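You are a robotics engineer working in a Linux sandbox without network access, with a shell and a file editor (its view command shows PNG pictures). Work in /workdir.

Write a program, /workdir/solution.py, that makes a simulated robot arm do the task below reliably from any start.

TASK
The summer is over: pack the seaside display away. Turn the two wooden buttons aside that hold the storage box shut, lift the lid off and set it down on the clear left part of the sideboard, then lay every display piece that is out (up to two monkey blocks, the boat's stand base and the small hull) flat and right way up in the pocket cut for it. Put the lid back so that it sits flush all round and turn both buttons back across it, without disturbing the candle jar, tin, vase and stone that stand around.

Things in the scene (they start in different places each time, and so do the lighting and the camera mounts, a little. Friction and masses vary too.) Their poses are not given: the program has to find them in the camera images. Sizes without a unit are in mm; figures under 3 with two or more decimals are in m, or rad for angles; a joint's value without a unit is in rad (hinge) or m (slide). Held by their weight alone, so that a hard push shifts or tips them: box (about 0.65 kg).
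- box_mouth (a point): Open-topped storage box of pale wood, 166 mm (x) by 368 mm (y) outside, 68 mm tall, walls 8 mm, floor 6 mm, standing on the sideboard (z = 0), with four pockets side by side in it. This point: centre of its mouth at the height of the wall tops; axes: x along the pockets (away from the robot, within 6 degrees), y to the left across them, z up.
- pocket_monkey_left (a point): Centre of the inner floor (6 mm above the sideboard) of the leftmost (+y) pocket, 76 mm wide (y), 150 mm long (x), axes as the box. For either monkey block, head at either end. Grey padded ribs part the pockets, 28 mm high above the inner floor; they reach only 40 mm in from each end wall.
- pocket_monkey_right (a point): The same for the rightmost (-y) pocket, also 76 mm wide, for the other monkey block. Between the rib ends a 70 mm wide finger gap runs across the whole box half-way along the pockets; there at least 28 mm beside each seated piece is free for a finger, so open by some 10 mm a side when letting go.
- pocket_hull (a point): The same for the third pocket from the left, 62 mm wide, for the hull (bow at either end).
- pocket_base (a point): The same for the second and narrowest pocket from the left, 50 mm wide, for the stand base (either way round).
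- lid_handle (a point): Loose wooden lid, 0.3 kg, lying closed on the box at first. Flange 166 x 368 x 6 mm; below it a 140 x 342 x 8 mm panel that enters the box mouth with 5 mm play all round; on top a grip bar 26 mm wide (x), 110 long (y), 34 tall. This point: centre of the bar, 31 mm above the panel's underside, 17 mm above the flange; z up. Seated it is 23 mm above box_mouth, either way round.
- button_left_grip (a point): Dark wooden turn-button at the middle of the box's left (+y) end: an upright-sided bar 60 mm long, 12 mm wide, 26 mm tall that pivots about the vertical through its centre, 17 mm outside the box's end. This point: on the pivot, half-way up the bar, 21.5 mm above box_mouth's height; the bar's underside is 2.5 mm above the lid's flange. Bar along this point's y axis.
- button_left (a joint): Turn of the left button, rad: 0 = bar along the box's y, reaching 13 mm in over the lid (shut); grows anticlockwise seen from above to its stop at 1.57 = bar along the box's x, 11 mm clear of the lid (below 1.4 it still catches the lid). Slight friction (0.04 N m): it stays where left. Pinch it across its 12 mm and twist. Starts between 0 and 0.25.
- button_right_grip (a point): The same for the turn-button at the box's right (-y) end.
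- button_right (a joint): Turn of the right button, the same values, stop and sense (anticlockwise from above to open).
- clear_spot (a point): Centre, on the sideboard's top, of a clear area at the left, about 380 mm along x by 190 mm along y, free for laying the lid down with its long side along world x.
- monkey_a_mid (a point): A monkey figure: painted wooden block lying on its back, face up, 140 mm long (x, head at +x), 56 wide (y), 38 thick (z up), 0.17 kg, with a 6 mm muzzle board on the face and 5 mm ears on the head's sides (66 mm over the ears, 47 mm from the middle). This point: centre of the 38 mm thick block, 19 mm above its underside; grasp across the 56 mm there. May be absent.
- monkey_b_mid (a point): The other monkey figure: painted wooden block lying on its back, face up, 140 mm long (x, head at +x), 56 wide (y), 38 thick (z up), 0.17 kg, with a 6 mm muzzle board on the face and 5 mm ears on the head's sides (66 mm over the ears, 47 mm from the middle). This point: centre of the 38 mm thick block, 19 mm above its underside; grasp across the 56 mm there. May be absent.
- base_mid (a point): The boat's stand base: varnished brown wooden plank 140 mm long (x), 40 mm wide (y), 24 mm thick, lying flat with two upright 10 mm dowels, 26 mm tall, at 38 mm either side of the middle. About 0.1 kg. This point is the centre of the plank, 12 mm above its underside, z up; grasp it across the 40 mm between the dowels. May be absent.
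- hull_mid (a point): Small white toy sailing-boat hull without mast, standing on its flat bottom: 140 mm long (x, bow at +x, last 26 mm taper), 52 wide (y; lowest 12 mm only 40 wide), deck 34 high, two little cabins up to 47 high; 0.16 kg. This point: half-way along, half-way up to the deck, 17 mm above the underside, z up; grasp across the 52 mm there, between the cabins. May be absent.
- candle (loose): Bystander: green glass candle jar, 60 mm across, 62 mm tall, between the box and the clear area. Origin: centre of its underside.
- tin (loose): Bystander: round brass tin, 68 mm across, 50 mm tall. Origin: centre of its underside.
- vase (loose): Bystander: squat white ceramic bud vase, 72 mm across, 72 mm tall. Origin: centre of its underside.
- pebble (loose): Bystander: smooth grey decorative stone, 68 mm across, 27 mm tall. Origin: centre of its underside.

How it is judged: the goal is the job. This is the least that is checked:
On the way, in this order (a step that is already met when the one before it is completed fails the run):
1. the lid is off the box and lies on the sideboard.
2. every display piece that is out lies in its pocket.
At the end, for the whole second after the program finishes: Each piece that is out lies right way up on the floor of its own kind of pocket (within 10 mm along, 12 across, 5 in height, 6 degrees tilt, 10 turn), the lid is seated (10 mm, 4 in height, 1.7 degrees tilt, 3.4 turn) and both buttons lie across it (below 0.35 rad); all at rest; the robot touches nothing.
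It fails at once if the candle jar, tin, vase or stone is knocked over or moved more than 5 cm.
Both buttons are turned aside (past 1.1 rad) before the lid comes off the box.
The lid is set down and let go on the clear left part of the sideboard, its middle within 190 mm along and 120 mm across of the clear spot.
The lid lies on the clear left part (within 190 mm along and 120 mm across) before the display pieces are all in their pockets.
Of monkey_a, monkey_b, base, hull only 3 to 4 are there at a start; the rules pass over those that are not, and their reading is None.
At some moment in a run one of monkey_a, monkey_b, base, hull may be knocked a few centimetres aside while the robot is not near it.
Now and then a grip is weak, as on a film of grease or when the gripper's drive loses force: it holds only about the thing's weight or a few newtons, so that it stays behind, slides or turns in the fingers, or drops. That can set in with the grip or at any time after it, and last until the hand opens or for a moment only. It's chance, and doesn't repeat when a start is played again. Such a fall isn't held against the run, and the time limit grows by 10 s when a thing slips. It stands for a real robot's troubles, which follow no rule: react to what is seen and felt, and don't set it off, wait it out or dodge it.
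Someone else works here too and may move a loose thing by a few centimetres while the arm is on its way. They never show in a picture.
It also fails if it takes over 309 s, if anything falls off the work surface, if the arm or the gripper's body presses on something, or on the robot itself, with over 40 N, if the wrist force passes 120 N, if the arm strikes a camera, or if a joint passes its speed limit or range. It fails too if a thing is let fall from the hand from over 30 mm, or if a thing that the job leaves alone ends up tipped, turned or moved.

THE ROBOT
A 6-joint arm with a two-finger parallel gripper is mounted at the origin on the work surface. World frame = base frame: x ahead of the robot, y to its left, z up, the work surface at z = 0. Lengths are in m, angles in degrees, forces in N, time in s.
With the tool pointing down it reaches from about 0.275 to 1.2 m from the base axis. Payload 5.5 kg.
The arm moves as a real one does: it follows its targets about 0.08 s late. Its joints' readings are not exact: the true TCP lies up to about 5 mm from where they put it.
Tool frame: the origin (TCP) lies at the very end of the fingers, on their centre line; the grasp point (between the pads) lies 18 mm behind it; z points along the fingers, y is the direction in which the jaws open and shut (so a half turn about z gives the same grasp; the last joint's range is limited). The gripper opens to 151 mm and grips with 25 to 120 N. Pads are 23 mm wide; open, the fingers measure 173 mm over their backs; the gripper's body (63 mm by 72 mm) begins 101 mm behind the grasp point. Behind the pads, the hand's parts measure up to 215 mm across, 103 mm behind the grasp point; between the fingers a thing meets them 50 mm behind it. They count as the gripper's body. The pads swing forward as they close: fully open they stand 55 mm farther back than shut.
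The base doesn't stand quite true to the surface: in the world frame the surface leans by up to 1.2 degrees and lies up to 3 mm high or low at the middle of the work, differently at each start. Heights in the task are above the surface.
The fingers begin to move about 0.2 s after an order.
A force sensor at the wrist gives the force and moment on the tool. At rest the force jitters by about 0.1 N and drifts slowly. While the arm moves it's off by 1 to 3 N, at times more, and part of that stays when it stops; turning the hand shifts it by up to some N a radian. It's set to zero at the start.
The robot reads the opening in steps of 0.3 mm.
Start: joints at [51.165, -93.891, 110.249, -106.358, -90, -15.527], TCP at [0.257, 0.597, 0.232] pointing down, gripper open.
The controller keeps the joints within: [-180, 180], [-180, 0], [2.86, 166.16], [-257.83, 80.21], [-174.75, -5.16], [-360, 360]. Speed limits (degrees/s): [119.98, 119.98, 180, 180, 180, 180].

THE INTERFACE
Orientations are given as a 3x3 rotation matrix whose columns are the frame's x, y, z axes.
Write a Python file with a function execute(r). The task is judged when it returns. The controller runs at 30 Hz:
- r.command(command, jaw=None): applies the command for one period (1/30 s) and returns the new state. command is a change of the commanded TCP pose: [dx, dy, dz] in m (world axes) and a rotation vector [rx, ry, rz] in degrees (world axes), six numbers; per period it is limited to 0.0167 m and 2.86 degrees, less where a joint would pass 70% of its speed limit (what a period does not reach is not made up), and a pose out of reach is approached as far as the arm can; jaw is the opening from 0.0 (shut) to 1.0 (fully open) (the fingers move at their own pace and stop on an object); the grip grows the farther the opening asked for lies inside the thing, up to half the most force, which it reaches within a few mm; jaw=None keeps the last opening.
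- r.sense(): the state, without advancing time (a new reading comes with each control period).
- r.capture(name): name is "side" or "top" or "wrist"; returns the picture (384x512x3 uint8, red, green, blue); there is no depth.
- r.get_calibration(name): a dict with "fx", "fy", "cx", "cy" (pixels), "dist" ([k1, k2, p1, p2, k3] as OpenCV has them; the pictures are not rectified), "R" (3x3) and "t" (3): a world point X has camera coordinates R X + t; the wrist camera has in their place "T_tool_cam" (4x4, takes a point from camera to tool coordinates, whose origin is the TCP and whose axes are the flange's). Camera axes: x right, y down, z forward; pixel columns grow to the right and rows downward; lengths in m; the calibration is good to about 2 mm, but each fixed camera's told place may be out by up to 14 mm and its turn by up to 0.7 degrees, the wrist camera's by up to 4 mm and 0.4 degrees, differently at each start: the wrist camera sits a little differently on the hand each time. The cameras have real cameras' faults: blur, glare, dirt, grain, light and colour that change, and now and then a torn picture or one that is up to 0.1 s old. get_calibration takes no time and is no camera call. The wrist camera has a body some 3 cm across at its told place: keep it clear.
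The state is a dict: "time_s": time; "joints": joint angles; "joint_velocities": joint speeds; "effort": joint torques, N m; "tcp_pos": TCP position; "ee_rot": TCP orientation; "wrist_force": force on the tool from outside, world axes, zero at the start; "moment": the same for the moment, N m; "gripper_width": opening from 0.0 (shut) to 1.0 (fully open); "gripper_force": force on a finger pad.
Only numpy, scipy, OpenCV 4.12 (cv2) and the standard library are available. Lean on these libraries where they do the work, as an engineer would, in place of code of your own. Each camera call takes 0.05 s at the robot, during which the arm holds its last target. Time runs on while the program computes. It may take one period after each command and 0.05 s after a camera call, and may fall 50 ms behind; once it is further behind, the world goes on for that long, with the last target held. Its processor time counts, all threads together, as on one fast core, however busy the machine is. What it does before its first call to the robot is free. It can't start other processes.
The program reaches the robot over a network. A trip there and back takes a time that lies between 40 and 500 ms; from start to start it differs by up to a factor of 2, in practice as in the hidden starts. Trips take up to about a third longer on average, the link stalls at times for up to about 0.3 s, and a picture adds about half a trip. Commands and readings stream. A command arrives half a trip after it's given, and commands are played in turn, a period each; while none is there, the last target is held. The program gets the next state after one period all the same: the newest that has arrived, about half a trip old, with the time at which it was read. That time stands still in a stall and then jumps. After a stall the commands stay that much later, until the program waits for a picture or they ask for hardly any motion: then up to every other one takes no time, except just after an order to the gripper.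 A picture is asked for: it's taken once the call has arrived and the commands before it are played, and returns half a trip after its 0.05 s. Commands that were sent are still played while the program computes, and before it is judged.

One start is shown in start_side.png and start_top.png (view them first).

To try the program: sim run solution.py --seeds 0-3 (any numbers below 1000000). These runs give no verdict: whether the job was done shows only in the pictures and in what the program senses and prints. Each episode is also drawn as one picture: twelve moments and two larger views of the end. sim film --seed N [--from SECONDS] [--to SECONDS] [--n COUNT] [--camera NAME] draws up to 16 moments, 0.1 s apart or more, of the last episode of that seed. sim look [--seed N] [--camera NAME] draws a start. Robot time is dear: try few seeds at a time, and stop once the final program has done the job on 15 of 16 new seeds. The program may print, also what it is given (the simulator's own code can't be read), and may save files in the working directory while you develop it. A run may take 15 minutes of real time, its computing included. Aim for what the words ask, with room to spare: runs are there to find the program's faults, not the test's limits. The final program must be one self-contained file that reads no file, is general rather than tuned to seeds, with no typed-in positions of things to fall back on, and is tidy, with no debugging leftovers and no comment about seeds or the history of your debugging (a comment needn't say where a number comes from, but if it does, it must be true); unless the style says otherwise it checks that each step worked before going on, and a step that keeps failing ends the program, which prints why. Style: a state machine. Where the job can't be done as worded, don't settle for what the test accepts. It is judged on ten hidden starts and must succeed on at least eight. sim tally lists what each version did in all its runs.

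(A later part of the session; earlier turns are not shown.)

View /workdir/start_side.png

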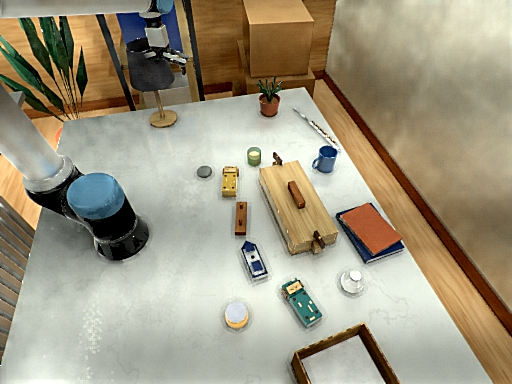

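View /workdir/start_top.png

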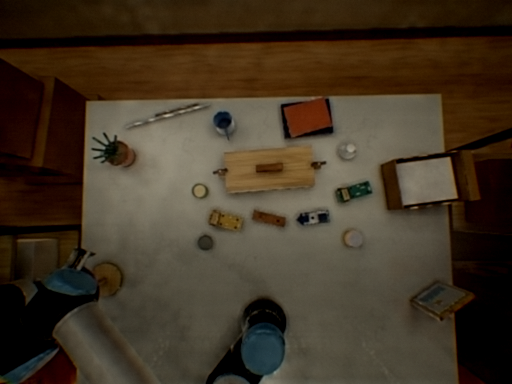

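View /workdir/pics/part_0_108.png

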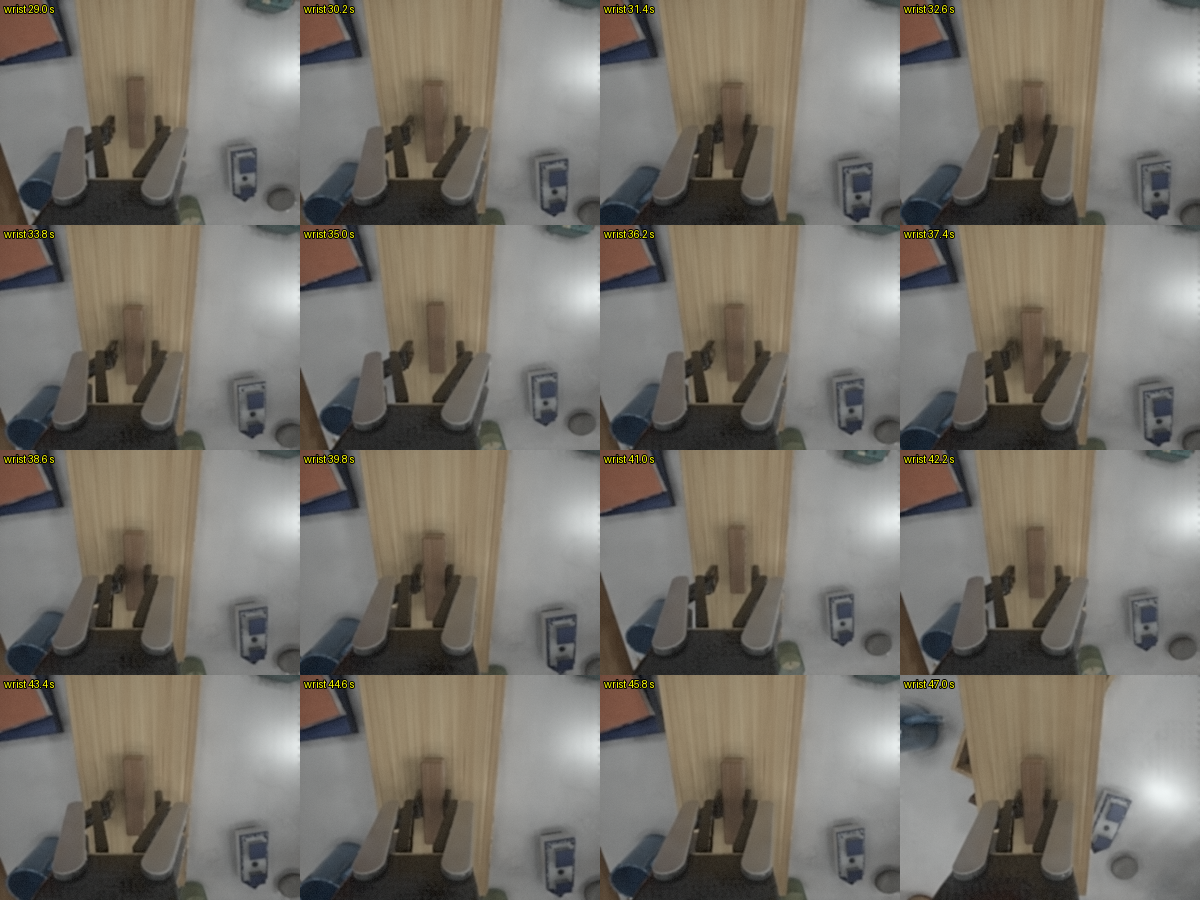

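```bash
cd /workdir; sim film --seed 108 --from 31.2 --to 32.7 --n 16 --camera wrist
```

```bash
cd /workdir; sim run solution.py --seeds 112-115 2>&1 | tail -60; sim tally | tail -1
```

```text
picture: /workdir/pics/part_1_108.png
```

```text
seed 112: ran (154.22 s, 8.35 s of it while the program computed)
  peaks (forces smoothed over 0.04 s; joint_speed as a share of its limit): {'wrist_N': 20.86, 'joint_speed': 0.56}; upsets: ['monkey_a knocked at 53.8 s']
  printed:
    Packed 4 pieces and shut the box in 153 s.
seed 113: ran (148.92 s, 8.68 s of it while the program computed)
  peaks (forces smoothed over 0.04 s; joint_speed as a share of its limit): {'wrist_N': 26.43, 'joint_speed': 0.56}
  printed:
    Packed 3 pieces and shut the box in 147 s.
seed 114: ran (153.21 s, 8.24 s of it while the program computed)
  peaks (forces smoothed over 0.04 s; joint_speed as a share of its limit): {'wrist_N': 23.78, 'joint_speed': 0.56}; upsets: ['monkey_a knocked at 8.9 s']
  printed:
    Packed 4 pieces and shut the box in 152 s.
seed 115: ran (161.99 s, 8.8 s of it while the program computed)
  peaks (forces smoothed over 0.04 s; joint_speed as a share of its limit): {'wrist_N': 25.75, 'joint_speed': 0.56}; upsets: ['monkey_a knocked at 34.2 s']
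  printed:
    Packed 4 pieces and shut the box in 160 s.
seed 112 drawn, picture: /workdir/pics/film_41_112.png
seed 113 drawn, picture: /workdir/pics/film_41_113.png
seed 114 drawn, picture: /workdir/pics/film_41_114.png
seed 115 drawn, picture: /workdir/pics/film_41_115.png
4 run
version 14, solution.py as it stands: 16 runs, on seeds 100-115; peak wrist force 43 N, highest fall 5 mm, largest shift of a thing to be left alone 1 mm
```

View /workdir/pics/part_1_108.png

View /workdir/pics/film_41_112.png

View /workdir/pics/film_41_113.png

View /workdir/pics/film_41_114.png

View /workdir/pics/film_41_115.png

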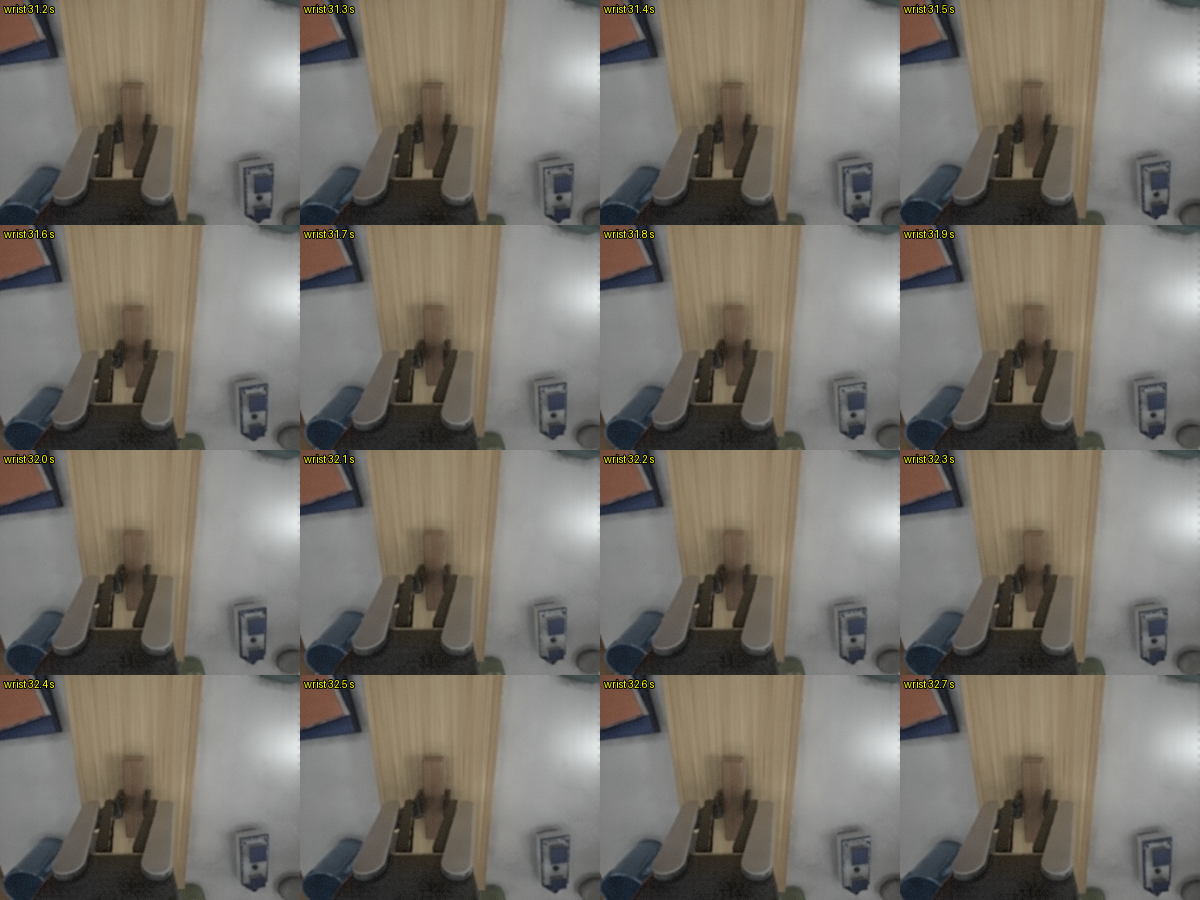

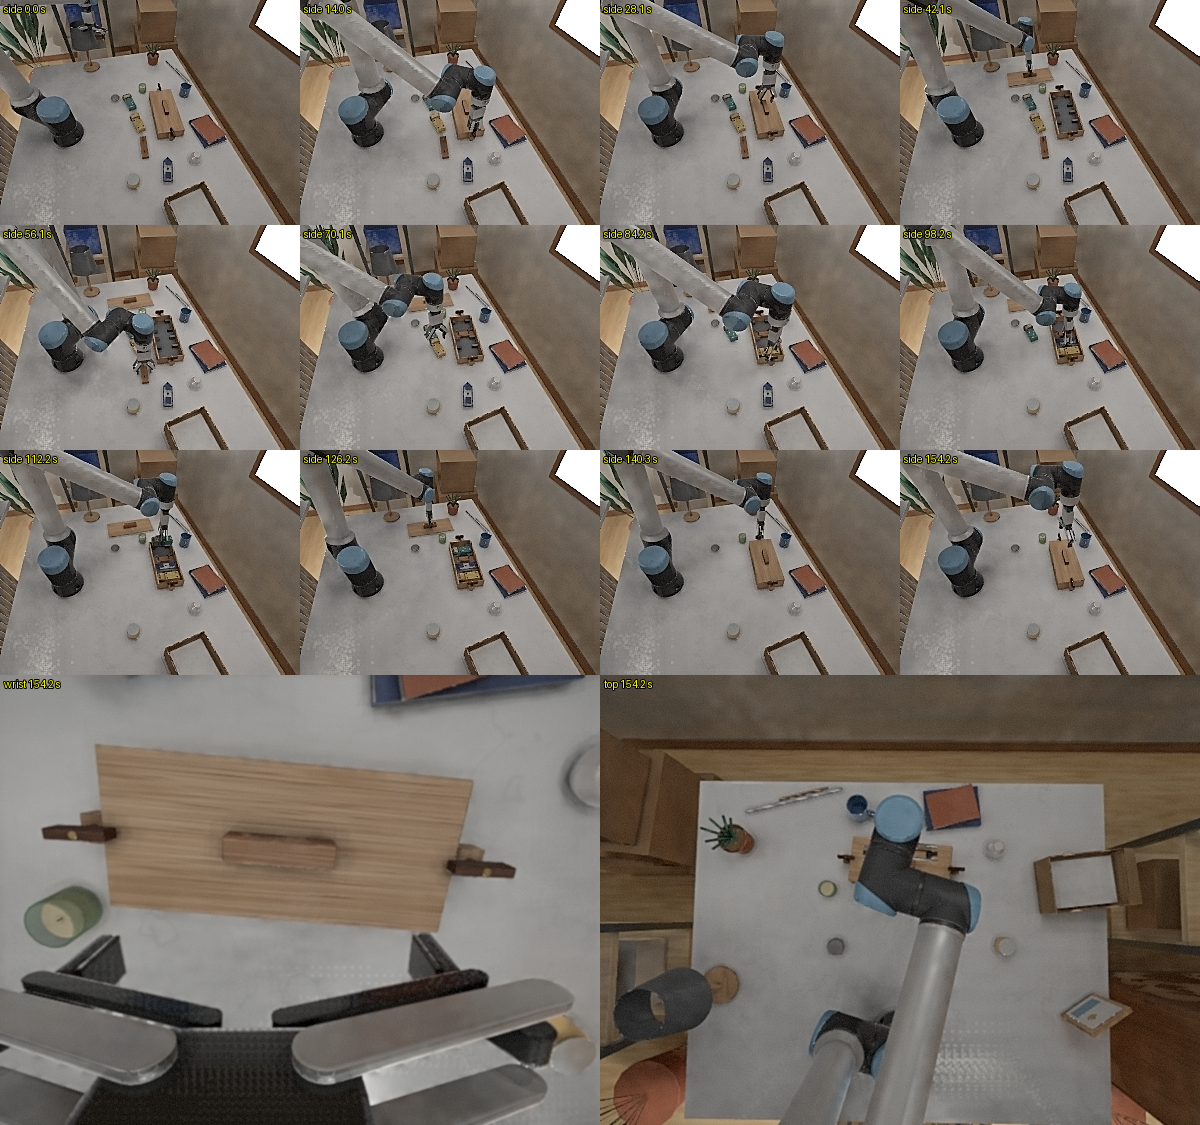

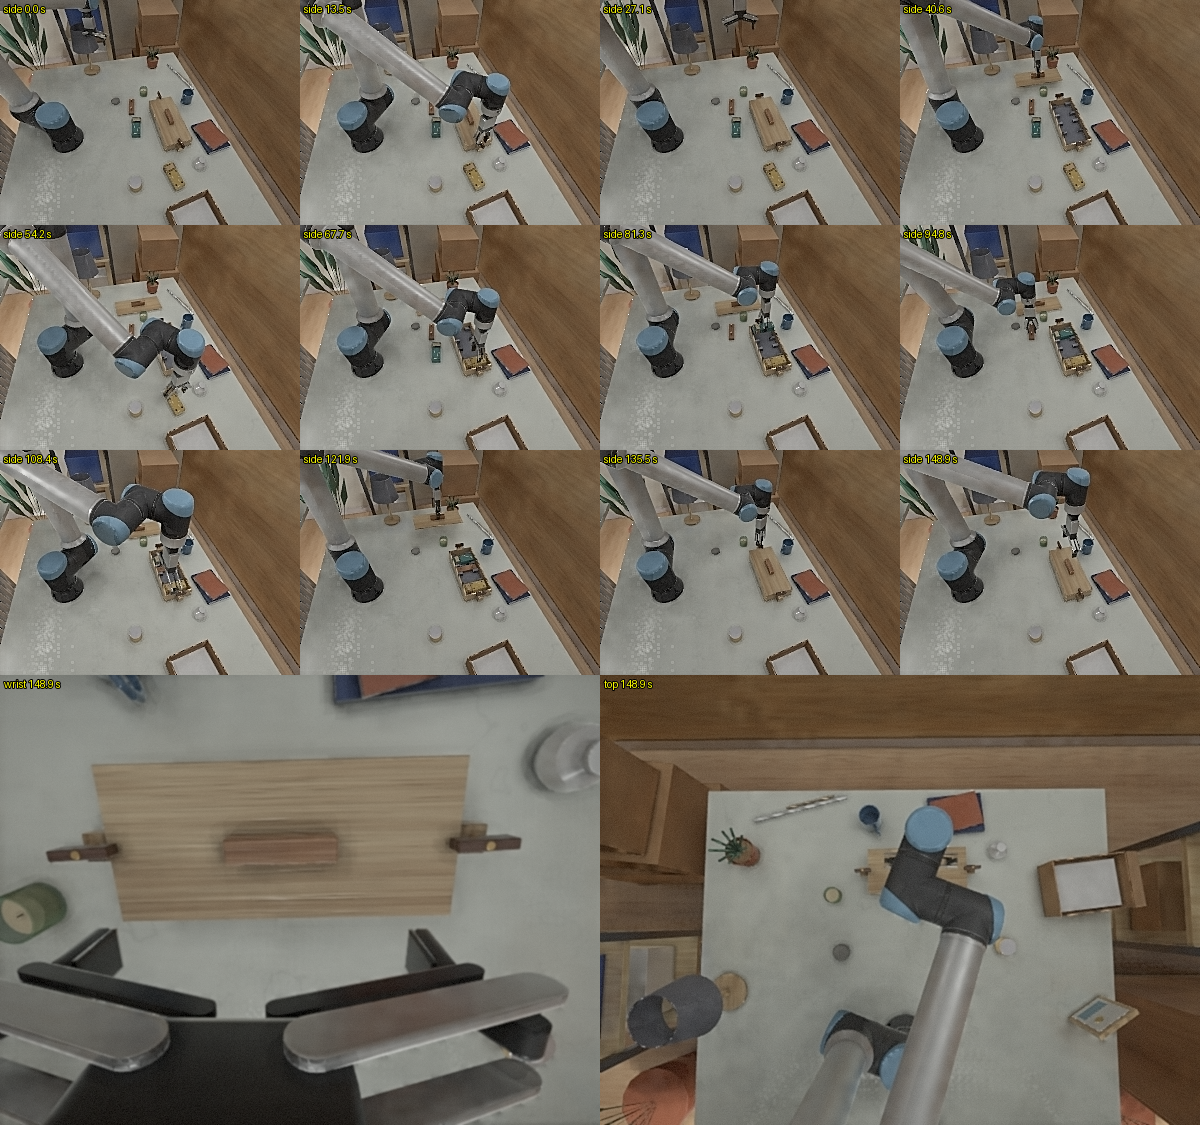

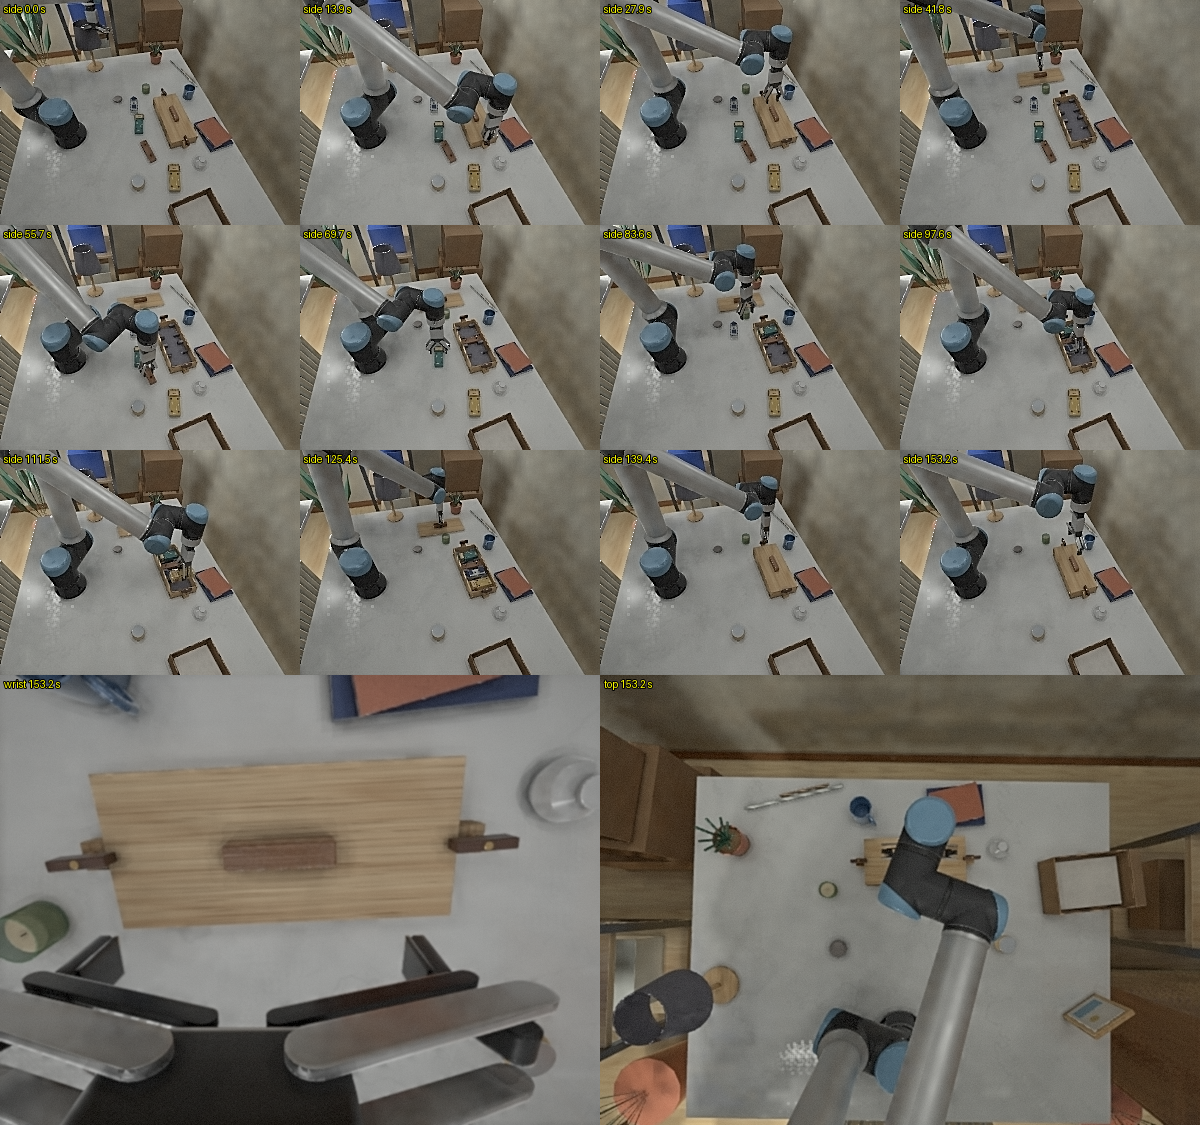

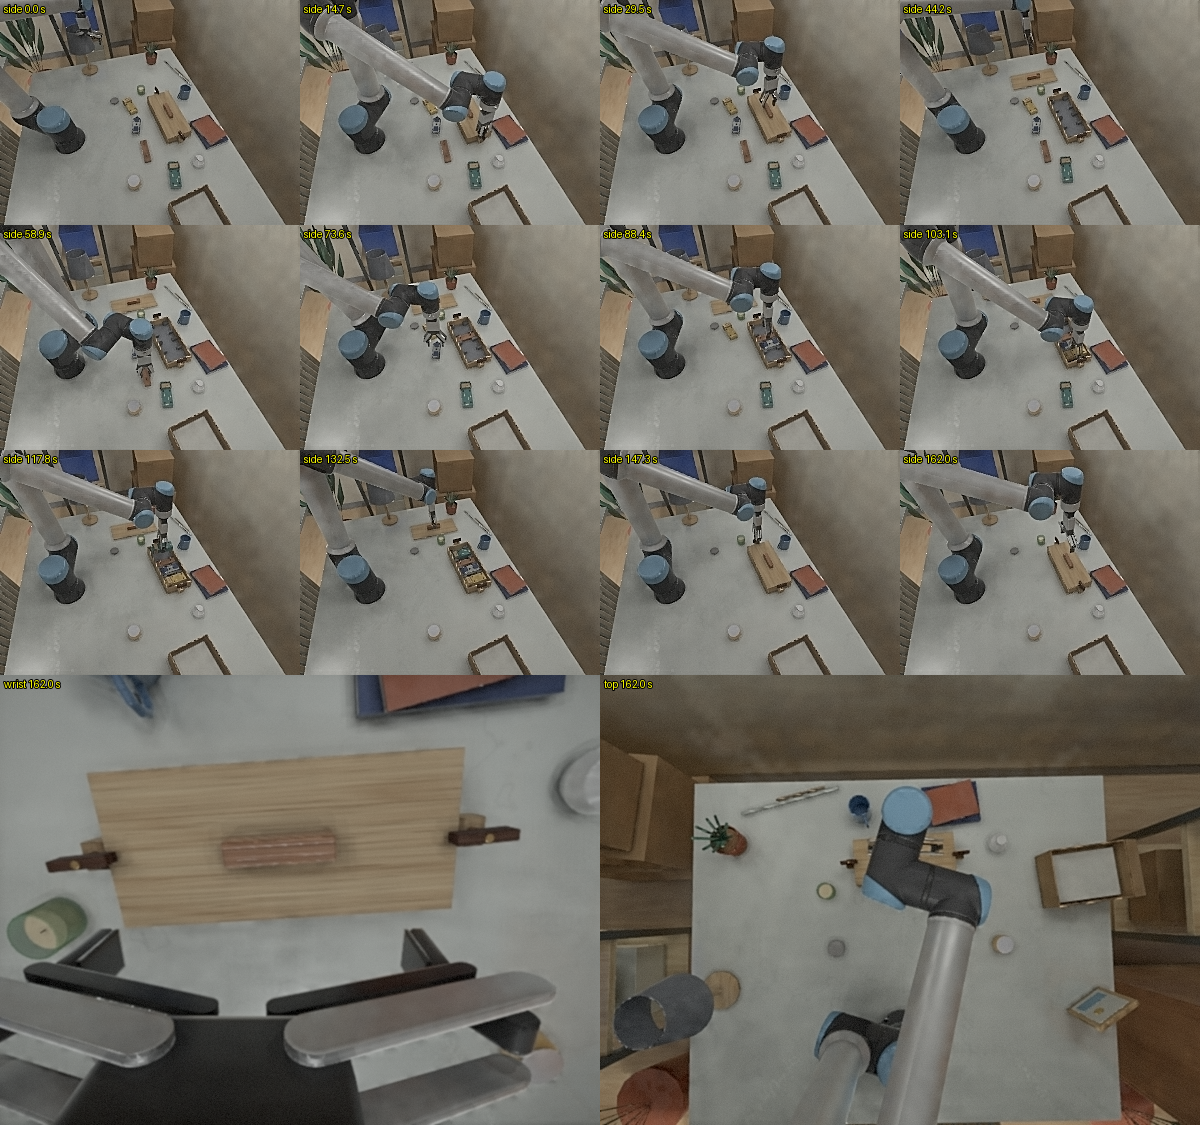

